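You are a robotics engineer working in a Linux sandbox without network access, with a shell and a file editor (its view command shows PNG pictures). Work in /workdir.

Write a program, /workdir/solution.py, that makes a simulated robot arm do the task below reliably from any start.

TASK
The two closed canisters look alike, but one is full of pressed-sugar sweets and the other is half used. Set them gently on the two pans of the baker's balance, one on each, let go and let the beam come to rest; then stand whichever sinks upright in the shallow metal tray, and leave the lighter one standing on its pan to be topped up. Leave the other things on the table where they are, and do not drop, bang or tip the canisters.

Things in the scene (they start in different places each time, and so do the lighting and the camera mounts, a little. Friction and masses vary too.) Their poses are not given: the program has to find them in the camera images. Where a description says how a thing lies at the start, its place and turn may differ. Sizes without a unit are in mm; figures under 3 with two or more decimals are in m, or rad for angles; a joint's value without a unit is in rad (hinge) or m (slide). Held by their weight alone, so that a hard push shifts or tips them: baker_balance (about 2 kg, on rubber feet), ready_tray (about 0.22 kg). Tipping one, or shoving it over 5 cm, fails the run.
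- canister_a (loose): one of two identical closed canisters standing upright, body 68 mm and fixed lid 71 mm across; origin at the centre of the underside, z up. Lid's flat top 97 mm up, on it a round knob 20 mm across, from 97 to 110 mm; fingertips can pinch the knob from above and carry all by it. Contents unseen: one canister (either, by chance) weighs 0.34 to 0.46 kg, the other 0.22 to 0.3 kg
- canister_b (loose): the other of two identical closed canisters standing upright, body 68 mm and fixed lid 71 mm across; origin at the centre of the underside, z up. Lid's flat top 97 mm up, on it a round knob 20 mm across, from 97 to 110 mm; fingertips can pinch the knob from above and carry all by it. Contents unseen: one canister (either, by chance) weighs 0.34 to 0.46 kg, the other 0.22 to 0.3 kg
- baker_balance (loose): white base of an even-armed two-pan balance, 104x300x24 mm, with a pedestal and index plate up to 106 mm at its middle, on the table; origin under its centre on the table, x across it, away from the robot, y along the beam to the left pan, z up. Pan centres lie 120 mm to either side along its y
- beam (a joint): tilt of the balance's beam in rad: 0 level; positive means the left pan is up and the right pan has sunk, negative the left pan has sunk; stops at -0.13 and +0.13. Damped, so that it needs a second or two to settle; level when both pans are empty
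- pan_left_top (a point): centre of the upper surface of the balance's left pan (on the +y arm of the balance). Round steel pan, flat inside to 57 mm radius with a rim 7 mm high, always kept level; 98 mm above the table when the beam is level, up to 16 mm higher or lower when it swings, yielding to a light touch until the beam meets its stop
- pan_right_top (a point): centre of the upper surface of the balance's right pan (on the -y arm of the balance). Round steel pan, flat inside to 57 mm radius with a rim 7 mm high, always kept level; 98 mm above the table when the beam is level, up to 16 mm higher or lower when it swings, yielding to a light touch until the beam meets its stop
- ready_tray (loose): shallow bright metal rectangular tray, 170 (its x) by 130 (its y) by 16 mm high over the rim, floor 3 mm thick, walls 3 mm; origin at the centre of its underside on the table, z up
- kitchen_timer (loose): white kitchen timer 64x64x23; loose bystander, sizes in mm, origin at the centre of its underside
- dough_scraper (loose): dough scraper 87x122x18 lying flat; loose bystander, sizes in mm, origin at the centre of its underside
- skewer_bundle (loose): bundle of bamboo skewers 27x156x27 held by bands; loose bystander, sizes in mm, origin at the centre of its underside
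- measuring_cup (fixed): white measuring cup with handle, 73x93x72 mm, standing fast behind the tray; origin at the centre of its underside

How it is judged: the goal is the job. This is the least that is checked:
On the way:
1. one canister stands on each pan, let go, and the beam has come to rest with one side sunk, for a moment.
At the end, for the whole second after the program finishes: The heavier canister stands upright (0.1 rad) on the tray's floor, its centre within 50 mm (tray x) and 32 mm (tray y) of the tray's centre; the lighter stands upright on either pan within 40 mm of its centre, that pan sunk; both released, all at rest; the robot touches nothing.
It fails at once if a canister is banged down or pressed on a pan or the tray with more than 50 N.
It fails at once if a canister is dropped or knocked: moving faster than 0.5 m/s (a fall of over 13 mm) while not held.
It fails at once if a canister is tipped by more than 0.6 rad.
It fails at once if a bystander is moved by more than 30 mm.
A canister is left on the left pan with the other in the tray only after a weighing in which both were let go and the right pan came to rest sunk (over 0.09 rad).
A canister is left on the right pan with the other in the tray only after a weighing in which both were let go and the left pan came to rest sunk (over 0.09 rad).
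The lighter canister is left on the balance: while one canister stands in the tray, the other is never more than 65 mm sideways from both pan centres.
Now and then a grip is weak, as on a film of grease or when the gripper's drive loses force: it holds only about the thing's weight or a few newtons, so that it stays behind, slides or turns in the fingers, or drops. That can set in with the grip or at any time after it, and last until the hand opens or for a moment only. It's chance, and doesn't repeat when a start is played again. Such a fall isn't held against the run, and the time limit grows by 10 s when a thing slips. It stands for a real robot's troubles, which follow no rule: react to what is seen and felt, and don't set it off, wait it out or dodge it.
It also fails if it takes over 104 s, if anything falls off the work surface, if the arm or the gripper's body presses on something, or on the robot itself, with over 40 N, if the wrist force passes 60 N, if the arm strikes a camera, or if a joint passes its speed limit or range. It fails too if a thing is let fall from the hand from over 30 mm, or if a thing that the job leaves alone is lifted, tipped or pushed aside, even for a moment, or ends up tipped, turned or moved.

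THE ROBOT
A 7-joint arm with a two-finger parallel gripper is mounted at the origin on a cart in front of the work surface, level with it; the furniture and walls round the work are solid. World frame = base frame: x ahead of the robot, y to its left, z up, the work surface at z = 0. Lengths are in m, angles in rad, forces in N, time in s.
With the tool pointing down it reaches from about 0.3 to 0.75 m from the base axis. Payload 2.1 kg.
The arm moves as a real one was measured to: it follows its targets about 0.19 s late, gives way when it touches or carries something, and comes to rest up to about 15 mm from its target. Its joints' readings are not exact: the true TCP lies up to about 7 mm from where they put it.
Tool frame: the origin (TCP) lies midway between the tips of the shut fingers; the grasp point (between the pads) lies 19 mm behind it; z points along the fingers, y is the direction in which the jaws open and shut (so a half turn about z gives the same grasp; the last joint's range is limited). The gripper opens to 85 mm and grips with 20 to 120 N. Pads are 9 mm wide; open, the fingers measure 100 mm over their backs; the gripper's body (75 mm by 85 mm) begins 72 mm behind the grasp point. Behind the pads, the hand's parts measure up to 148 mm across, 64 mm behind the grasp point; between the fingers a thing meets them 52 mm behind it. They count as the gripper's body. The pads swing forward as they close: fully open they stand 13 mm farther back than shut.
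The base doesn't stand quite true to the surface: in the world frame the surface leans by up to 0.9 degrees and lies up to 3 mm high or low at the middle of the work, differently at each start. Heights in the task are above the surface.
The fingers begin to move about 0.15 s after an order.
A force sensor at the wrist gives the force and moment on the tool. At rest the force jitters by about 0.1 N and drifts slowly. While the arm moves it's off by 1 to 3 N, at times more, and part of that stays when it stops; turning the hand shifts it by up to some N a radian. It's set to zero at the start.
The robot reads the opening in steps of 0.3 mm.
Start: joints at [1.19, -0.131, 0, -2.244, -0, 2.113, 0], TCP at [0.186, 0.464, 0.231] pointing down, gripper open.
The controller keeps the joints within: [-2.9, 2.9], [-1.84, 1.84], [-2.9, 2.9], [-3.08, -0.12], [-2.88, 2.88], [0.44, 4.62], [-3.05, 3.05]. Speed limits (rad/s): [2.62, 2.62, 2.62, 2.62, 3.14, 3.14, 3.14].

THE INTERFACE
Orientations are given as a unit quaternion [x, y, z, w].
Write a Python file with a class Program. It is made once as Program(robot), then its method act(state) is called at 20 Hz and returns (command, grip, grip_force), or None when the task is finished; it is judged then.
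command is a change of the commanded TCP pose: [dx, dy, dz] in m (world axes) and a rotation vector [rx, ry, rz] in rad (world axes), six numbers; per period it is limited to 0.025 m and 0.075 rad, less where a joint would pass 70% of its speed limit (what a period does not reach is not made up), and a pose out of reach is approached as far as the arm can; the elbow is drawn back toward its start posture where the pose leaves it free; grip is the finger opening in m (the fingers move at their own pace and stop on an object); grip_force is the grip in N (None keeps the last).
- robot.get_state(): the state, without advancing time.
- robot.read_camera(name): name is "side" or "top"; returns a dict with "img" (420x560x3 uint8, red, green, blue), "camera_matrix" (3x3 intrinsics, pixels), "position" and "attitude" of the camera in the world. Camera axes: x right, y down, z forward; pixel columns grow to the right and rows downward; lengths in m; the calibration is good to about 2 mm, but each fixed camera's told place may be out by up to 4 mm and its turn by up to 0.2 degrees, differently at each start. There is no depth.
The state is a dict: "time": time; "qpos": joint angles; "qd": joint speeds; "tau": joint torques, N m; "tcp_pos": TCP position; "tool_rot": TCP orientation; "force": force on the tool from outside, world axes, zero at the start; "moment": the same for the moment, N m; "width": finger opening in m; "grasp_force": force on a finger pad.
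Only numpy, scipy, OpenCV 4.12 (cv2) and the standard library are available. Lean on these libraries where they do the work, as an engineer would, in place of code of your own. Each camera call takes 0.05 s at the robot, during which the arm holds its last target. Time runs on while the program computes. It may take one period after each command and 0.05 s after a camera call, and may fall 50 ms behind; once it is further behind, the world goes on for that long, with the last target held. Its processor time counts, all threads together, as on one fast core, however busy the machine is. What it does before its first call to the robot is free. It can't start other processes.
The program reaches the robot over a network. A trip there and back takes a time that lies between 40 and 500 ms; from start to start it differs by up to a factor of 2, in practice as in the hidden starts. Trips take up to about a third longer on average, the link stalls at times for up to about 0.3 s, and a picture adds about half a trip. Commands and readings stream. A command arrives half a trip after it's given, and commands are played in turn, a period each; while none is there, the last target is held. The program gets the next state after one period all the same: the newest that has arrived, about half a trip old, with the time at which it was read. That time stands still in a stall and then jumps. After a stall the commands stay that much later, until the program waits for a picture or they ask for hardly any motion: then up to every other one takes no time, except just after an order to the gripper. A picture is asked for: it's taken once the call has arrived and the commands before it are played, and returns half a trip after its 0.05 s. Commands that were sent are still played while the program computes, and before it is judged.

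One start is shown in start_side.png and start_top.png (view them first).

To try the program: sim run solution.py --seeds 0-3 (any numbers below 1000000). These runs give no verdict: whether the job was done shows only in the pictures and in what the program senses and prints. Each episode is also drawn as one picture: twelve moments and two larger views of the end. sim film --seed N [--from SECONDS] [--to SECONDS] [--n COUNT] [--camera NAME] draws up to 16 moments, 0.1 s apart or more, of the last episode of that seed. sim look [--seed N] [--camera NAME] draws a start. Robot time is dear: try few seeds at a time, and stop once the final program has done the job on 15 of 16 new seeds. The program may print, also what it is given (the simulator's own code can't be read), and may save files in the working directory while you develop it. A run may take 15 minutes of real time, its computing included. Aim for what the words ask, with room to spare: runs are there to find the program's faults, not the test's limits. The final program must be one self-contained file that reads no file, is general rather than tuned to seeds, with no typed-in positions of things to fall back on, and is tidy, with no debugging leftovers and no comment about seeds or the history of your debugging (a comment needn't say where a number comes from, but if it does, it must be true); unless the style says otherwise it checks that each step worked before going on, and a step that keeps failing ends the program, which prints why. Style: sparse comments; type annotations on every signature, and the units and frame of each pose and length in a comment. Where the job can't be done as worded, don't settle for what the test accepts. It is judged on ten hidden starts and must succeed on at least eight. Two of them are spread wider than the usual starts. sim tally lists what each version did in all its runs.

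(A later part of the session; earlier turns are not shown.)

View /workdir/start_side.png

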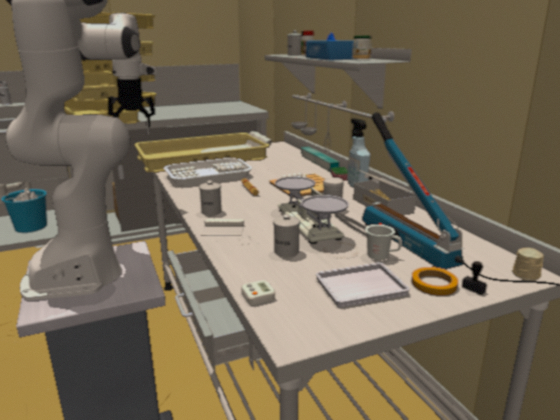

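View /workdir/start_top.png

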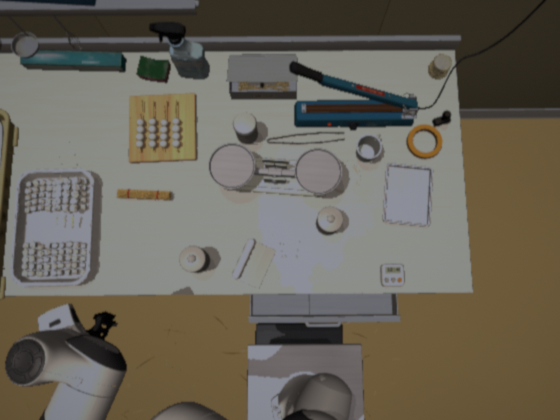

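```bash
cd /workdir; (grep -v DBG percept.py; cat <<'E'
import pickle
class Program:
    def __init__(s,robot):
        s.r=robot;s.st=robot.get_state();s.t=np.array(s.st['tcp_pos']);s.g=s.run();s.w=.085;s.log=[];s.pics=[]
    def act(s,st):
        s.st=st;c=next(s.g,None);s.log.append((st,s.t.copy(),s.w))
        if c is None: pickle.dump((s.log,s.pics),open('data/probe%d.pkl'%s.id,'wb'));print(s.id)
        return c
    def wait(s,T):
        for _ in range(int(T*20)): yield np.zeros(6),s.w,50
    def go(s,p,T):
        a=s.t.copy()
        for k in range(1,int(T*20)+1):
            u=k/int(T*20);q=a+(p-a)*(3*u*u-2*u**3);d=q-s.t;s.t=q
            yield np.r_[d,0,0,0],s.w,50
    def snap(s): s.pics.append((s.st,s.r.read_camera('top'),s.r.read_camera('side')))
    def run(s):
        s.snap();top,side=map(View,s.pics[0][1:]);c=find_canisters(top,side)[:2];b=find_balance(top);s.id=int(c[0][0]*1e4)
        for f in sorted(c,key=lambda f:-f[1]):
            yield from s.go(f+.22*UP,2);p=f+.14*UP
            yield from s.go(p,1);yield from s.wait(1.5)
            for _ in range(2):
                yield from s.go(s.t+p-s.st['tcp_pos'],.3);yield from s.wait(1)
            s.snap()
        yield from s.go(s.t-.08*UP,3);yield from s.wait(1);s.snap()
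        s.w=0;yield from s.wait(1.5);s.snap()
        yield from s.go(s.t+.04*UP,1);yield from s.wait(1.5);s.snap()
        yield from s.go(s.t-.052*UP,3);yield from s.wait(1)
        s.w=.085;yield from s.wait(1)
E
) > probe.py; sim run probe.py --seeds 6; cat > pl.py <<'E'
import pickle,glob,cv2,numpy as np
from percept import *
log,pics=pickle.load(open(sorted(glob.glob('data/probe*'))[0],'rb'))
np.set_printoptions(suppress=True,linewidth=200,precision=1)
R0=Rotation.from_quat(log[0][0]['tool_rot'])
for i,(s,t,w) in enumerate(log):
    if i%3==0: print(i,'%.2f'%s['time'],t*1e3,(s['tcp_pos']-t)*1e3,'F',s['force'],'M',s['moment']*100,'w%.1f %.0f'%(s['width']*1e3,s['grasp_force']),(Rotation.from_quat(s['tool_rot'])*R0.inv()).as_rotvec()*1e3)
rows=[]
for k in (1,2):
  r=[]
  for p in pics:
    v=View(p[k]);u=v.project(p[0]['tcp_pos']);c=cv2.resize(cv2.getRectSubPix(p[k]['img'],(80,100),tuple(map(float,u))),None,fx=8,fy=8,interpolation=cv2.INTER_CUBIC);cv2.circle(c,(320,400),3,(255,0,0),-1);r.append(c)
  cv2.imwrite(f'pics/z{k}.png',np.vstack([np.hstack(r[:3]),np.hstack(r[3:])])[...,::-1])
E
python3 pl.py
```

View /workdir/pics/z2.png

View /workdir/pics/z1.png

```text
seed 6: ran (32.02 s, 0.08 s of it while the program computed)
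  peaks (forces smoothed over 0.04 s; joint_speed as a share of its limit): {'wrist_N': 12.63, 'joint_speed': 0.2}
  printed:
    4909
seed 6 drawn, picture: /workdir/pics/film_13_6.png
1 run
0 0.00 [186.4 463.4 230.2] [-0.7  0.3  0. ] F [0. 0. 0.] M [0.4 0.1 0.2] w85.3 0 [0. 0. 0.]
3 0.71 [196.7 458.5 230. ] [-11.    5.3   0.3] F [-0.1  0.  -0.1] M [ 0.2 -0.1  0.1] w85.3 0 [-0.  0. -0.]
6 0.86 [217.5 448.4 229.4] [-31.9  15.3   0.8] F [ 0.1  0.1 -0.2] M [ 0.9  0.2 -0.4] w85.3 0 [ 0.  0. -0.]
9 1.01 [247.  434.2 228.7] [-59.5  28.7   1.6] F [-0.8  0.4  0. ] M [ 3.5  7.4 -0.6] w85.0 0 [ 0.1  0.4 -3.7]
12 1.16 [283.1 416.9 227.7] [-83.7  40.7   2.1] F [-0.5  0.4  0.3] M [ 5.   8.4 -0.3] w85.0 0 [ 0.1  2.6 -8.7]
15 1.31 [323.9 397.3 226.6] [-99.8  48.4   2.8] F [0.1 0.4 0.2] M [3.6 4.2 0.2] w85.0 0 [  1.2   6.3 -12.6]
18 1.46 [367.3 376.4 225.5] [-110.5   51.     2.9] F [0.2 0.8 0.5] M [ 2.9 -1.   0.5] w85.0 0 [  1.1   9.5 -15.5]
21 1.61 [411.3 355.2 224.4] [-118.1   50.     2.3] F [-1.  -0.5  0.6] M [-0.7  0.8  0.1] w85.0 0 [  0.8  12.9 -17.3]
24 1.76 [454.1 334.7 223.2] [-120.5   48.9    2.9] F [0.  0.1 0.3] M [-1.9  1.5 -0.7] w85.0 0 [  3.6  12.9 -17.8]
27 1.91 [493.5 315.7 222.2] [-116.3   45.9    3.4] F [-0.6 -0.   0.2] M [-2.  -0.2 -1.1] w85.0 0 [  4.4   6.8 -16.7]
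30 2.06 [527.6 299.3 221.3] [-105.5   40.     3.3] F [-0.1 -0.2 -0. ] M [-4.5 -1.7 -0.6] w85.0 0 [  0.9  -4.6 -14.3]
33 2.21 [554.5 286.4 220.6] [-89.7  33.2   2.5] F [ 0.   0.1 -1.2] M [-2.5 -0.1 -0.1] w85.0 0 [  1.6 -14.2 -13.6]
36 2.35 [572.  277.9 220.2] [-71.   25.3   1.1] F [0.3 0.3 0.2] M [-3.7 -0.9 -0.1] w85.0 0 [  2.9 -19.9 -13.6]
39 2.51 [578.3 274.9 220. ] [-44.   12.7  -0.5] F [ 0.6 -0.8  0.6] M [-3.5 -1.4 -0.5] w85.0 0 [  0.9 -20.1 -13.5]
42 2.66 [578.3 274.9 215.1] [-19.8   1.3   3. ] F [ 0.8 -0.1  0.8] M [-4.7 -2.5 -0.5] w85.0 0 [ -2.3 -19.4 -13.6]
45 2.81 [578.3 274.9 202.7] [-4.7 -5.5 14.3] F [ 0.5 -1.2  0.2] M [-5.8 -3.4 -0.4] w85.0 0 [ -6.1 -18.9 -13.8]
48 2.96 [578.3 274.9 186. ] [-0.1 -5.3 29.1] F [ 0.3 -0.4  0.2] M [-2.2 -2.2 -1.1] w85.0 0 [ -6.9 -17.6 -12.7]
51 3.11 [578.3 274.9 168.2] [-2.  -3.2 41.4] F [-0.1  0.1  0.6] M [-0.5  3.2 -1.1] w85.0 0 [-8.3 -8.9 -8.7]
54 3.26 [578.3 274.9 152.5] [-3.8 -2.6 46.2] F [-0.1  0.1  0.7] M [-0.3  1.4  0.6] w85.0 0 [-13.5   3.8  -6.7]
57 3.41 [578.3 274.9 142.2] [-3.2 -2.7 39.4] F [-0.4  0.7  0.4] M [ 0.4 -1.6 -0.2] w85.0 0 [-16.2   7.7  -6.8]
60 3.56 [578.3 274.9 140. ] [-2.9 -3.1 22.6] F [-0.1 -0.5 -0.8] M [-0.2 -1.7 -0.5] w85.0 0 [-18.2   9.8  -6.9]
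63 3.71 [578.3 274.9 140. ] [-3.  -3.2  7.2] F [-0.3 -0.  -0.5] M [ 0.1 -1.8 -0.7] w85.0 0 [-18.9  11.6  -6.7]
66 3.86 [578.3 274.9 140. ] [-3.2 -2.8 -0.7] F [-0.   0.1 -0.8] M [ 0.3 -0.2 -0.7] w85.0 0 [-17.6  13.3  -6.4]
69 4.01 [578.3 274.9 140. ] [-3.  -2.2 -1.7] F [-0.   0.3 -0.4] M [ 0.6 -1.9 -1. ] w85.0 0 [-14.3  13.8  -6.5]
72 4.16 [578.3 274.9 140. ] [-3.  -1.6 -1.9] F [ 0.1  0.1 -0.1] M [-0.4 -2.  -0.3] w85.0 0 [-11.1  14.7  -6.7]
75 4.31 [578.3 274.9 140. ] [-3.2 -1.1 -2.1] F [-0.2  0.1  0.1] M [-0.5 -1.3  0.7] w85.0 0 [-8.3 16.  -6.7]
78 4.46 [578.3 274.9 140. ] [-3.4 -0.6 -2.3] F [-0.  -0.1 -0.1] M [-0.7 -2.1 -0. ] w85.0 0 [-5.6 17.2 -6.7]
81 4.61 [578.3 274.9 140. ] [-3.6 -0.1 -2.5] F [ 0.  -0.1 -0. ] M [-1.9 -2.4 -0.7] w85.0 0 [-3.1 18.4 -6.7]
84 4.76 [578.3 274.9 140. ] [-3.8  0.4 -2.7] F [-0.  -0.   0.2] M [-2.1 -2.1 -1.4] w85.0 0 [-0.8 19.5 -6.8]
87 4.91 [578.3 274.9 140. ] [-3.9  0.6 -2.8] F [-0.   0.1  0.2] M [-1.1 -2.4 -1.6] w85.0 0 [ 0.9 20.3 -6.3]
90 5.06 [578.6 274.9 140.2] [-4.1  0.7 -3.2] F [-0.1  0.   0.1] M [-2.6 -1.6 -1. ] w85.0 0 [ 1.4 20.6 -5.1]
93 5.21 [581.2 274.4 142.2] [-6.7  1.2 -5.3] F [-0.1  0.  -0.1] M [-1.9 -1.7 -1.5] w85.0 0 [ 1.7 20.8 -3.8]
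96 5.36 [582.2 274.2 143. ] [-7.7  1.3 -6.2] F [-0.1 -0.  -0.2] M [-1.1 -2.1 -1.5] w85.0 0 [ 1.8 21.  -2.5]
99 5.51 [582.2 274.2 143. ] [-7.4  0.8 -6.2] F [-0.4 -0.1  0.1] M [-2.7 -0.9 -0.1] w85.0 0 [ 1.9 21.  -2. ]
102 5.66 [582.2 274.2 143. ] [-5.9  0.1 -5.2] F [ 0.2 -0.2  0.2] M [-2.  -2.2  0.1] w85.0 0 [ 2.9 19.  -2.6]
105 5.81 [582.2 274.2 143. ] [-5.  -0.1 -4.6] F [-0.3 -0.1  0. ] M [-2.9 -2.9 -0.6] w85.0 0 [ 3.7 17.8 -2.4]
108 5.96 [582.2 274.2 143. ] [-5.   0.  -4.6] F [-0.1  0.   0.1] M [-2.7 -0.2 -0.3] w85.0 0 [ 3.9 17.8 -1.2]
111 6.11 [582.2 274.2 143. ] [-5.1  0.2 -4.6] F [-0.3  0.1  0.2] M [-1.6 -2.4 -0.2] w85.0 0 [ 4.  18.1  0.1]
114 6.26 [582.2 274.2 143. ] [-5.1  0.2 -4.7] F [-0.2  0.2  0.1] M [-1.4 -1.9 -0.1] w85.0 0 [ 4.1 18.2  1.1]
117 6.41 [582.5 274.4 143.4] [-5.4 -0.  -5.2] F [-0.3  0.4  0.1] M [-2.4 -1.3 -0.6] w85.0 0 [ 4.2 18.4  1.9]
120 6.56 [583.3 274.7 144.6] [-6.2 -0.4 -6.4] F [-0.3  0.1 -0. ] M [-2.1 -1.6 -0.3] w85.0 0 [ 4.3 18.5  2.7]
123 6.71 [583.4 274.8 144.7] [-6.2 -0.4 -6.4] F [-0.3  0.1  0.1] M [-1.8 -1.1 -0.1] w85.0 0 [ 4.5 18.3  3.5]
126 6.86 [583.4 274.8 144.7] [-5.4 -0.1 -5.6] F [0.1 0.1 0.1] M [-1.8 -0.7 -0.1] w85.0 0 [ 5.4 16.7  4.3]
129 7.01 [583.4 274.8 144.7] [-4.5  0.3 -4.7] F [-0.4  0.1  0.2] M [-2.  -2.2 -0.2] w85.0 0 [ 6.4 14.9  5. ]
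132 7.16 [583.4 274.8 144.7] [-4.4  0.4 -4.5] F [-0.1  0.1 -0.1] M [-2.2 -1.  -1. ] w85.0 0 [ 6.7 14.6  5.6]
135 7.31 [583.4 274.8 144.7] [-4.4  0.4 -4.6] F [-0.1  0.   0. ] M [-2.4 -0.5 -0.7] w85.0 0 [ 6.7 14.7  5.8]
138 7.46 [583.4 274.8 144.7] [-4.4  0.4 -4.6] F [-0.1  0.1  0.1] M [-2.8 -0.9 -1.3] w85.0 0 [ 6.7 14.8  5.9]
141 7.61 [583.4 274.8 144.7] [-4.4  0.4 -4.6] F [-0.3 -0.1  0.2] M [-2.6 -1.1 -0.1] w85.0 0 [ 6.7 14.8  5.9]
144 8.32 [581.9 270.1 145.9] [-2.9  5.1 -5.9] F [-0.1  0.2  0.3] M [-2.7 -1.5 -0.4] w85.0 0 [ 6.7 15.   5.9]
147 8.47 [577.8 256.9 149.3] [ 1.2 18.2 -9.2] F [-0.4  0.1 -0.1] M [-3.3 -1.1 -0.8] w85.0 0 [ 6.7 15.   5.9]
150 8.62 [571.5 236.9 154.4] [  7.9  37.5 -14.4] F [-0.1  0.4  0.3] M [ 0.8 -0.4  0.4] w85.0 0 [ 6.3 14.8  5. ]
153 8.77 [563.4 211.3 161. ] [ 17.9  58.  -20.3] F [-0.   0.8  0.1] M [ 3.9 -2.8 -1.2] w85.0 0 [ 5.1 13.7 -1.7]
156 8.92 [554.2 181.8 168.5] [ 26.2  74.  -25.2] F [ 0.1  0.7 -0.1] M [ 3.  -3.7  0.3] w85.0 0 [  3.   15.6 -12. ]
159 9.07 [544.1 149.8 176.7] [ 31.3  84.4 -27.6] F [ 0.4  0.6 -0. ] M [ 2.8 -3.4 -0.2] w85.0 0 [  2.7  19.6 -15.4]
162 9.22 [533.7 116.9 185.2] [ 34.3  89.3 -27.7] F [ 0.4 -0.4  0.1] M [ 0.3 -3.9  0.7] w85.0 0 [  2.4  22.3 -16.9]
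165 9.37 [523.5  84.4 193.5] [ 35.4  89.9 -26.8] F [ 1.   0.1 -0.1] M [-1.4 -2.1 -0.2] w85.0 0 [  2.5  23.3 -18. ]
168 9.52 [513.9  53.9 201.3] [ 35.   86.8 -25.5] F [-0.3 -0.2 -0.1] M [-2.4 -2.6 -0.5] w85.0 0 [  3.3  22.3 -18.7]
171 9.67 [505.4  26.9 208.2] [ 33.4  80.2 -23.8] F [ 0.4 -0.1 -0.2] M [-3.3 -2.2  0.2] w85.0 0 [  4.7  18.8 -19.2]
174 9.82 [498.5   4.8 213.9] [ 30.9  70.  -21.3] F [-0.2 -0.1  0.3] M [-4.4  0.4  0.1] w85.0 0 [  6.4  12.8 -19.4]
177 9.97 [493.6 -10.8 217.9] [ 27.2  56.2 -17.9] F [-0.5 -0.1 -0.2] M [-5.7  2.   0.1] w85.0 0 [  8.    5.  -19.4]
180 10.12 [491.2 -18.5 219.9] [ 21.7  38.8 -13.7] F [-0.1 -0.4  0.5] M [-7.6  2.1 -0.1] w85.0 0 [  9.2  -0.5 -19.2]
183 10.27 [491.  -19.  217.8] [14.8 20.  -6.4] F [-0.1 -0.2  0.2] M [-8.7  3.4  0.1] w85.0 0 [ 10.2  -2.4 -18.8]
186 10.42 [491.  -19.  207.5] [10.   8.1  7.3] F [-0.7 -0.4  0.2] M [-9.5  3.2 -0.6] w85.0 0 [ 11.3  -3.7 -18.3]
189 10.57 [491.  -19.  191.8] [ 7.6  3.7 23.9] F [ 0.1 -0.4  0.4] M [-7.6  1.1 -1.1] w85.0 0 [ 12.5  -4.3 -17.8]
192 10.72 [491. -19. 174.] [ 3.7  3.5 37.9] F [ 0.4 -0.5  0.3] M [-4.3 -1.1 -0.8] w85.0 0 [ 12.7   4.2 -16.8]
195 10.87 [491.  -19.  157.3] [-1.6  3.8 46. ] F [-0.1  0.1  0.8] M [-2.4  0.9 -0.1] w85.0 0 [ 12.   13.8 -15.6]
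198 11.02 [491.  -19.  144.9] [-3.4  3.3 43.5] F [-0.5  0.2  0.7] M [-2.4  0.7 -0.8] w85.0 0 [  9.1  14.4 -14.5]
201 11.17 [491. -19. 140.] [-4.1  2.4 29.8] F [0.8 0.  0.3] M [-3.5 -0.9  0.1] w85.0 0 [  4.7  16.1 -13.2]
204 11.32 [491. -19. 140.] [-4.4  1.5 12.8] F [-0.2  0.  -0.4] M [-2.9  0.  -0.5] w85.0 0 [  0.3  18.7 -11.8]
207 11.47 [491. -19. 140.] [-4.4  0.9  1.8] F [-0.3  0.1  0.1] M [-2.  -2.1  0.3] w85.0 0 [ -2.7  21.2 -10.8]
210 11.62 [491. -19. 140.] [-4.1  0.7 -1.2] F [-0.  -0.  -0.2] M [-1.2 -2.1  0.2] w85.0 0 [ -3.7  22.  -10.4]
213 11.77 [491. -19. 140.] [-3.8  0.6 -1.2] F [0.2 0.1 0.1] M [-1.5 -1.3 -0.4] w85.0 0 [ -3.9  21.  -10.4]
216 11.92 [491. -19. 140.] [-3.7  0.5 -1.1] F [ 0.1 -0.   0.3] M [-1.  -1.8 -0.1] w85.0 0 [ -4.   20.8 -10.3]
219 12.07 [491. -19. 140.] [-3.7  0.5 -1.1] F [-0.3  0.1  0.1] M [-1.9 -1.7 -0.5] w85.0 0 [ -4.2  20.7 -10.3]
222 12.22 [491. -19. 140.] [-3.7  0.5 -1.1] F [-0.  -0.1  0.2] M [-1.6 -1.5 -0.1] w85.0 0 [ -4.3  20.7 -10.2]
225 12.37 [491. -19. 140.] [-3.7  0.4 -1.1] F [-0.  -0.1  0.1] M [-2.2 -1.   0.4] w85.0 0 [ -4.4  20.7 -10.1]
228 12.52 [491. -19. 140.] [-3.7  0.4 -1.1] F [-0.2 -0.1  0.2] M [-0.5 -1.3  0.2] w85.0 0 [ -4.5  20.7 -10.1]
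231 12.67 [491. -19. 140.] [-3.7  0.4 -1.1] F [-0.1 -0.3 -0. ] M [-2.  -1.  -0.2] w85.0 0 [ -4.7  20.7 -10. ]
234 12.82 [492.8 -19.2 140.5] [-5.6  0.5 -1.6] F [0.  0.1 0.2] M [-2.2 -2.   0. ] w85.0 0 [ -4.8  20.7 -10. ]
237 12.97 [494.7 -19.4 141.1] [-7.4  0.7 -2.2] F [-0.1 -0.1  0. ] M [-1.4 -1.2 -0.4] w85.0 0 [-4.9 20.7 -9.9]
240 13.12 [494.7 -19.4 141.1] [-7.3  0.6 -2.2] F [ 0.1 -0.4  0.1] M [-1.4 -1.9 -0.5] w85.0 0 [-4.9 20.4 -9.8]
243 13.27 [494.7 -19.4 141.1] [-7.1  0.5 -2.1] F [-0.1  0.1  0.1] M [-1.6 -1.4 -0.1] w85.0 0 [-5.  19.6 -9.7]
246 13.42 [494.7 -19.4 141.1] [-7.   0.4 -2.1] F [ 0.  -0.1  0.2] M [-0.4 -1.7 -0.1] w85.0 0 [-5.1 19.3 -9.6]
249 13.57 [494.7 -19.4 141.1] [-7.   0.3 -2.1] F [-0.   0.1  0.3] M [-1.7 -1.4 -0.5] w85.0 0 [-5.2 19.3 -9.6]
252 13.72 [494.7 -19.4 141.1] [-7.   0.3 -2.1] F [-0.  -0.3  0. ] M [-1.8 -0.3 -0.2] w85.0 0 [-5.3 19.3 -9.5]
255 13.87 [494.7 -19.4 141.1] [-7.   0.3 -2.1] F [ 0.  -0.1  0.1] M [-1.2 -1.1 -0.1] w85.0 0 [-5.3 19.3 -9.5]
258 14.02 [494.9 -19.4 141.2] [-7.2  0.3 -2.1] F [-0.1 -0.2 -0. ] M [-0.5 -0.7 -0.4] w85.0 0 [-5.4 19.3 -9.5]
261 14.17 [497.1 -19.3 141.8] [-9.4  0.3 -2.8] F [-0.  -0.2  0.3] M [-1.1 -0.9 -0.7] w85.0 0 [-5.5 19.3 -9.4]
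264 14.32 [498.  -19.3 142.1] [-10.3   0.2  -3. ] F [-0.  -0.1 -0.1] M [-1.5 -1.3  0.8] w85.0 0 [-5.5 19.2 -9.4]
267 14.47 [498.  -19.3 142.1] [-9.6  0.3 -2.5] F [-0.1  0.  -0.1] M [-1.6  1.4 -0.6] w85.0 0 [-5.6 18.  -9.3]
270 14.62 [498.  -19.3 142.1] [-8.1  0.3 -1.2] F [-0.3  0.   0. ] M [-1.8 -0.6 -0.6] w85.0 0 [-5.8 15.  -9.2]
273 14.77 [498.  -19.3 142.1] [-7.5  0.3 -0.7] F [-0.1  0.1  0.3] M [-1.3 -0.2 -0.4] w85.0 0 [-5.9 13.8 -9.1]
276 14.92 [498.  -19.3 142.1] [-7.5  0.2 -0.7] F [-0.2 -0.3  0.1] M [-0.8 -0.3 -0.6] w85.0 0 [-5.9 13.8 -9.1]
279 15.07 [498.  -19.3 142.1] [-7.5  0.2 -0.7] F [-0.1  0.1  0.2] M [-1.6 -1.3 -0.6] w85.0 0 [-6.  13.8 -9.2]
282 15.22 [498.  -19.3 142.1] [-7.5  0.2 -0.7] F [ 0.1 -0.1  0.2] M [-1.9 -0.1  0.2] w85.0 0 [-6.  13.8 -9.2]
285 15.93 [498.  -19.3 141.8] [-7.5  0.2 -0.5] F [ 0.1 -0.1 -0. ] M [-0.8 -1.4 -0.3] w85.0 0 [-6.1 13.8 -9.2]
288 16.07 [498.  -19.3 140.5] [-7.5  0.2  0.9] F [-0.1 -0.   0.1] M [-2.5 -0.3  0.6] w85.0 0 [-6.1 13.8 -9.2]
291 16.23 [498.  -19.3 138.2] [-7.5  0.2  3.2] F [-0.3 -0.1 -0.1] M [-1.4 -0.1 -1. ] w85.0 0 [-6.1 13.7 -9.2]
294 16.38 [498.  -19.3 135. ] [-7.6  0.2  6.1] F [-0.2  0.1  0.3] M [-0.7 -0.7 -0.4] w85.0 0 [-6.2 14.2 -9.2]
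297 16.52 [498.  -19.3 131. ] [-7.8  0.2  9. ] F [ 0.2 -0.1  0.4] M [-1.9 -0.5  0.3] w85.0 0 [-6.2 15.9 -9.2]
300 16.68 [498.  -19.3 126.4] [-7.4  0.1 11.4] F [-0.   0.2  0.3] M [-2.  -0.6 -0.2] w85.0 0 [-6.4 16.4 -9.1]
303 16.82 [498.  -19.3 121.3] [-6.7  0.1 13.3] F [-0.1  0.3  0.4] M [-1.7 -0.6 -0.3] w85.0 0 [-6.6 16.7 -9. ]
306 16.98 [498.  -19.3 115.8] [-5.8 -0.  14.8] F [-0.4 -0.2  0.2] M [-0.8 -0.1  0.8] w85.0 0 [-6.9 17.1 -8.9]
309 17.05 [498.  -19.3 110. ] [-5.4 -0.1 18.4] F [-0.2 -0.1  0.2] M [-1.1 -0.1  0.1] w85.0 0 [-7.1 17.3 -8.9]
312 17.27 [498.  -19.3 104.1] [-4.1 -0.2 17. ] F [-0.1  0.3  0.2] M [-1.  -2.1 -0.9] w85.0 0 [-7.5 17.8 -8.7]
315 17.43 [498.  -19.3  98.1] [-3.9 -0.3 18.8] F [-0.1  0.3 -0. ] M [-1.  -1.   0.1] w85.0 0 [-7.6 19.3 -8.6]
318 17.57 [498.  -19.3  92.1] [-3.5 -0.3 21.3] F [ 0.3 -0.   0.1] M [-1.4 -1.5  0.3] w85.0 0 [-7.8 18.2 -8.5]
321 17.73 [498.  -19.3  86.4] [-3.6 -0.3 21.9] F [0.2 0.1 0.1] M [-1.3 -0.8 -0.3] w85.0 0 [-7.9 17.6 -8.4]
324 17.88 [498.  -19.3  81. ] [-3.8 -0.3 21.1] F [0.4 0.2 0.3] M [-0.7 -0.8 -0.4] w85.0 0 [-8.1 17.9 -8.3]
327 18.02 [498.  -19.3  76.1] [-3.8 -0.4 19.8] F [-0.2  0.  -0.1] M [-1.6 -0.3 -0.4] w85.0 0 [-8.2 18.2 -8.1]
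330 18.18 [498.  -19.3  71.7] [-3.8 -0.4 18.3] F [ 0.  -0.3  0.2] M [-0.3 -1.  -0.8] w85.0 0 [-8.4 18.4 -8. ]
333 18.32 [498.  -19.3  68. ] [-3.7 -0.4 16.5] F [-0.3 -0.  -0. ] M [-0.6 -1.4 -0.3] w85.0 0 [-8.5 18.4 -7.9]
336 18.48 [498.  -19.3  65.1] [-3.7 -0.4 14.3] F [-0.1  0.1  0.2] M [-0.7 -0.2 -0.5] w85.0 0 [-8.6 18.5 -7.8]
339 18.62 [498.  -19.3  63.1] [-3.6 -0.4 11.7] F [0.2 0.1 0. ] M [-1.2 -0.3 -0.8] w85.0 0 [-8.7 18.5 -7.7]
342 18.77 [498.  -19.3  62.1] [-3.6 -0.4  8.7] F [0.1 0.1 0.3] M [-0.7 -1.3 -0.3] w85.0 0 [-8.7 18.6 -7.6]
345 18.93 [498.  -19.3  62.1] [-3.5 -0.5  5.5] F [-0.3  0.1  0.2] M [-0.1 -1.4 -0. ] w85.0 0 [-8.7 18.8 -7.5]
348 19.07 [498.  -19.3  62.1] [-3.4 -0.5  3.1] F [-0.1  0.   0.2] M [ 0.3 -2.1  0.4] w85.0 0 [-8.7 18.9 -7.5]
351 19.22 [498.  -19.3  62.1] [-3.4 -0.5  1.8] F [ 0.   0.3 -0.2] M [-0.  -2.1 -0.2] w85.0 0 [-8.7 19.  -7.5]
354 19.38 [498.  -19.3  62.1] [-3.3 -0.4  1.4] F [0.1 0.1 0.2] M [ 1.1 -1.3  1.6] w85.0 0 [-8.6 19.  -7.5]
357 19.52 [498.  -19.3  62.1] [-3.3 -0.4  1.4] F [0.  0.3 0.3] M [-0.3 -1.9 -0.1] w85.0 0 [-8.5 18.9 -7.5]
360 19.68 [498.  -19.3  62.1] [-3.3 -0.4  1.4] F [0.2 0.1 0.1] M [ 0.  -1.7 -0. ] w85.0 0 [-8.4 18.9 -7.5]
363 19.82 [498.  -19.3  62.1] [-3.3 -0.4  1.4] F [0.2 0.1 0. ] M [ 0.6 -2.  -0.2] w85.0 0 [-8.4 18.9 -7.5]
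366 20.54 [498.  -19.3  62.1] [-3.3 -0.4  1.4] F [-0.1  0.   0.4] M [-0.9 -1.8 -0.3] w85.0 0 [-8.2 18.9 -7.5]
369 20.69 [498.  -19.3  62.1] [-3.3 -0.4  1.4] F [0.2 0.  0.2] M [-0.2 -1.3  0.4] w85.0 0 [-8.2 18.9 -7.5]
372 20.84 [498.  -19.3  62.1] [-3.4 -0.2  1.3] F [-0.3  0.2  0.1] M [ 3.8 12.3  0.2] w71.5 0 [-8.1 19.1 -7.3]
375 20.99 [498.  -19.3  62.1] [-2.6 -0.3  2.2] F [-1.2  0.6 13. ] M [30.9 79.2 -3.1] w66.3 62 [-8.1 15.9 -7.5]
378 21.14 [498.  -19.3  62.1] [-2.5 -0.2  2.3] F [-0.9  0.2  4.3] M [ 6.2 55.   0.9] w66.3 61 [-8.1 15.6 -7.4]
381 21.29 [498.  -19.3  62.1] [-2.5 -0.3  2.3] F [-1.   0.1  4.1] M [12.4 54.4  1.3] w66.3 61 [-8.  15.6 -7.5]
384 21.44 [498.  -19.3  62.1] [-2.5 -0.2  2.3] F [-0.8 -0.   4.2] M [ 9.9 53.5  2. ] w66.3 61 [-8.  15.6 -7.5]
387 21.59 [498.  -19.3  62.1] [-2.5 -0.2  2.3] F [-1.1  0.2  4.3] M [10.4 53.3  1.1] w66.3 61 [-8.  15.7 -7.5]
390 21.74 [498.  -19.3  62.1] [-2.5 -0.2  2.3] F [-1.1  0.   4.3] M [10.4 52.8  1.2] w66.3 61 [-7.9 15.6 -7.5]
393 21.89 [498.  -19.3  62.1] [-2.5 -0.2  2.3] F [-1.  -0.1  4.3] M [ 9.9 53.4  2.2] w66.3 61 [-7.9 15.6 -7.5]
396 22.60 [498.  -19.3  64.5] [-2.5 -0.2 -0.1] F [-1.2  0.1  4.3] M [10.  52.3  1.3] w66.3 61 [-7.8 15.7 -7.5]
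399 22.75 [498.  -19.3  70.7] [-2.5 -0.2 -6.4] F [-0.9 -0.2  4.2] M [ 9.2 51.8  1.4] w66.3 61 [-7.8 15.6 -7.5]
402 22.90 [498.  -19.3  79.1] [ -2.5  -0.2 -14.7] F [-1.2 -0.   4.2] M [ 9.7 50.1  1.1] w66.3 61 [-7.8 15.6 -7.5]
405 23.05 [498.  -19.3  88. ] [ -2.4  -0.2 -23.5] F [-0.8  0.   0.6] M [ 6.7 36.2  1. ] w66.3 60 [-7.8 15.4 -7.5]
408 23.20 [498.  -19.3  95.8] [ -2.3  -0.2 -31.2] F [-0.4 -0.  -4.2] M [ 0.4 -0.9 -0.5] w66.3 60 [-7.8 15.1 -7.5]
411 23.35 [498.  -19.3 100.9] [ -1.3  -0.3 -34.1] F [-0.2  0.  -4.5] M [ 0.9 -4.3 -0.4] w66.3 60 [-7.8 11.  -7.6]
414 23.50 [498.  -19.3 102.1] [ -0.8  -0.3 -28.5] F [-0.5  0.3 -4.5] M [ 1.4  0.2 -0.2] w66.3 60 [-7.8  7.9 -7.7]
417 23.65 [498.  -19.3 102.1] [ -0.6  -0.2 -20.2] F [ 0.2 -0.1 -3.7] M [ 0.4 -0.1  0.7] w66.3 60 [-7.7  5.7 -7.9]
420 23.80 [498.  -19.3 102.1] [ -0.6  -0.2 -14.6] F [-0.1  0.3 -3.5] M [1.1 0.6 0.2] w66.3 60 [-7.6  3.6 -7.9]
423 23.95 [498.  -19.3 102.1] [ -0.7  -0.2 -13.3] F [ 0.   0.2 -4.3] M [ 0.8 -1.   0.4] w66.3 60 [-7.6  3.2 -7.9]
426 24.10 [498.  -19.3 102.1] [ -0.9  -0.2 -13.4] F [ 0.   0.1 -4.2] M [0.4 0.4 0.1] w66.3 60 [-7.5  3.9 -7.9]
429 24.25 [498.  -19.3 102.1] [ -0.9  -0.2 -13.4] F [ 0.   0.1 -4.3] M [0.9 0.8 0.1] w66.3 60 [-7.5  4.  -8. ]
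432 24.40 [498.  -19.3 102.1] [ -0.9  -0.2 -13.4] F [ 0.3  0.1 -4.3] M [0.8 1.4 0.5] w66.3 60 [-7.5  4.  -8. ]
435 24.55 [498.  -19.3 102.1] [ -0.9  -0.2 -13.4] F [-0.1  0.1 -4.3] M [ 1.   0.5 -0.2] w66.3 60 [-7.5  4.  -8. ]
438 24.70 [498.  -19.3 102.1] [ -0.9  -0.2 -13.4] F [ 0.1 -0.1 -4.2] M [0.8 1.6 0.7] w66.3 60 [-7.5  4.  -8. ]
441 24.85 [498.  -19.3 102.1] [ -0.9  -0.2 -13.4] F [ 0.1  0.  -4.5] M [1.4 0.8 1. ] w66.3 60 [-7.5  4.  -8. ]
444 25.00 [498.  -19.3 102. ] [ -0.9  -0.2 -13.3] F [ 0.1 -0.2 -4.3] M [ 0.6 -0.1  0.6] w66.3 60 [-7.5  4.  -8. ]
447 25.72 [498.  -19.3 101.4] [ -0.9  -0.1 -12.7] F [ 0.2  0.  -4.3] M [0.8 0.7 0.8] w66.3 60 [-7.5  4.  -8. ]
450 25.87 [498.  -19.3 100.1] [ -0.9  -0.1 -11.4] F [ 0.  -0.  -4.3] M [ 0.3  0.5 -0.8] w66.3 60 [-7.5  4.  -8. ]
453 26.02 [498.  -19.3  98.2] [-0.9 -0.1 -9.5] F [ 0.   0.  -4.4] M [0.1 2.2 0.5] w66.3 60 [-7.4  4.  -8. ]
456 26.17 [498.  -19.3  95.8] [-0.9 -0.2 -7.1] F [ 0.  -0.  -4.2] M [1.2 2.  0.8] w66.3 60 [-7.4  4.  -8. ]
459 26.32 [498.  -19.3  92.9] [-0.9 -0.2 -4.3] F [-0.   0.2 -4.4] M [0.4 0.1 0.7] w66.3 60 [-7.4  4.  -8. ]
462 26.47 [498.  -19.3  89.7] [-1.  -0.2 -1.1] F [ 0.3  0.  -4.1] M [ 0.4 -1.3 -0. ] w66.3 60 [-7.4  4.1 -8. ]
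465 26.62 [498.  -19.3  86.2] [-1.7 -0.1  1.6] F [-0.2  0.2 -4.1] M [ 0.6 -0.6 -1.1] w66.3 60 [-7.4  5.9 -8. ]
468 26.77 [498.  -19.3  82.5] [-3.2 -0.1  3.1] F [ 0.   0.4 -3.8] M [ 0.4 -1.6  0.8] w66.3 60 [-7.3 10.7 -8. ]
471 26.92 [498.  -19.3  78.6] [-4.7 -0.1  3.8] F [ 0.   0.1 -4.3] M [ 0.3 -2.5 -0.8] w66.3 60 [-7.2 17.  -8. ]
474 27.07 [498.  -19.3  74.8] [-6.5 -0.   4.3] F [-0.3 -0.  -4. ] M [ 0.1 -4.6 -0.5] w66.3 60 [-7.1 23.9 -8. ]
477 27.22 [498.  -19.3  70.9] [-7.4 -0.   4.8] F [-0.2 -0.1 -4. ] M [ 0.1 -4.  -0.7] w66.3 60 [-7.  28.  -7.9]
480 27.37 [498.  -19.3  67.1] [-7.2 -0.   5. ] F [-0.2 -0.  -3.9] M [-0.1 -5.9 -0.3] w66.3 60 [-7.1 28.4 -7.8]
483 27.52 [498.  -19.3  63.5] [-7.  -0.1  4.6] F [-0.1  0.2 -4.3] M [ 1.4 -6.5 -0.4] w66.3 60 [-7.1 28.6 -7.8]
486 27.67 [498.  -19.3  60.2] [-7.  -0.1  4.4] F [-1.1  0.1  2.2] M [ 0.7 24.1 -0.9] w66.3 61 [-7.1 28.6 -7.7]
489 27.82 [498.  -19.3  57.2] [-5.7 -0.1  7.3] F [-1.1  0.1  0.3] M [-0.4 18.7 -1.4] w66.3 61 [-7.2 24.3 -7.6]
492 27.97 [498.  -19.3  54.7] [-4.8 -0.1  9.8] F [-1.4  0.1  2.3] M [-0.7 29.8 -0.3] w66.3 61 [-7.3 21.2 -7.6]
495 28.12 [498.  -19.3  52.6] [-4.2 -0.1 11.7] F [-1.7  0.3  4.4] M [ 2.6 49.1 -2.2] w66.3 61 [-7.3 18.4 -7.6]
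498 28.27 [498.  -19.3  51.1] [-4.1 -0.1 13.2] F [-2.   0.1  6.1] M [ 7.5 71.1 -0.4] w66.3 61 [-7.3 17.8 -7.5]
501 28.42 [498.  -19.3  50.2] [-4.  -0.1 14. ] F [-2.3  0.2  7.5] M [11.1 87.1 -0.5] w66.3 61 [-7.3 17.3 -7.6]
504 28.57 [498.  -19.3  50.1] [-3.9 -0.1 14.2] F [-2.5  0.3  8.4] M [14.2 98.6 -1.1] w66.3 61 [-7.3 17.  -7.5]
507 28.72 [498.  -19.3  50.1] [-3.9 -0.1 14.2] F [-2.6  0.   8.8] M [ 15.  104.6  -0.3] w66.3 61 [-7.3 16.8 -7.6]
510 28.87 [498.  -19.3  50.1] [-3.9 -0.1 14.2] F [-2.4  0.3  9. ] M [ 14.8 106.4  -0.9] w66.3 61 [-7.3 16.8 -7.6]
513 29.02 [498.  -19.3  50.1] [-3.9 -0.1 14.2] F [-2.5  0.3  9.2] M [ 15.  106.7  -0.1] w66.3 61 [-7.3 16.8 -7.6]
516 29.17 [498.  -19.3  50.1] [-3.9 -0.1 14.2] F [-2.5 -0.1  9. ] M [ 15.4 106.5   0.2] w66.3 61 [-7.3 16.8 -7.6]
519 29.32 [498.  -19.3  50.1] [-3.9 -0.1 14.2] F [-2.3  0.2  9.1] M [ 16.1 106.6   0.7] w66.3 61 [-7.3 16.8 -7.6]
522 29.47 [498.  -19.3  50.1] [-3.9 -0.1 14.2] F [-2.5 -0.   9.1] M [ 15.  106.2  -0.7] w66.3 61 [-7.3 16.8 -7.6]
525 29.62 [498.  -19.3  50.1] [-3.9 -0.1 14.2] F [-2.7  0.   8.9] M [ 15.7 106.8   0.2] w66.3 61 [-7.3 16.8 -7.6]
528 29.77 [498.  -19.3  50.1] [-3.9 -0.1 14.2] F [-2.8  0.2  9. ] M [ 15.8 106.7   0.6] w66.3 61 [-7.3 16.8 -7.6]
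531 29.92 [498.  -19.3  50.1] [-4.  -0.1 13.2] F [-0.3  0.4  1. ] M [-2.9  1.4 -0.4] w71.0 0 [-7.3 16.5 -7.6]
534 30.07 [498.  -19.3  50.1] [-4.3 -0.1  5.2] F [-0.2  0.1 -0.5] M [-0.4 -0.5  0.3] w85.0 0 [-7.3 16.9 -7.4]
537 30.22 [498.  -19.3  50.1] [-4.9 -0.1  0.1] F [-0.2  0.1 -0.2] M [ 0.4 -0.6 -0.1] w85.0 0 [-7.3 19.8 -7.4]
540 30.37 [498.  -19.3  50.1] [-4.9 -0.2 -0.5] F [ 0.1 -0.2 -0. ] M [-0.8 -2.   0.2] w85.0 0 [-7.3 19.8 -7.5]
543 30.52 [498.  -19.3  50.1] [-4.8 -0.2 -0.5] F [0.  0.  0.1] M [ 0.5 -0.2 -0.2] w85.0 0 [-7.3 19.5 -7.5]
```

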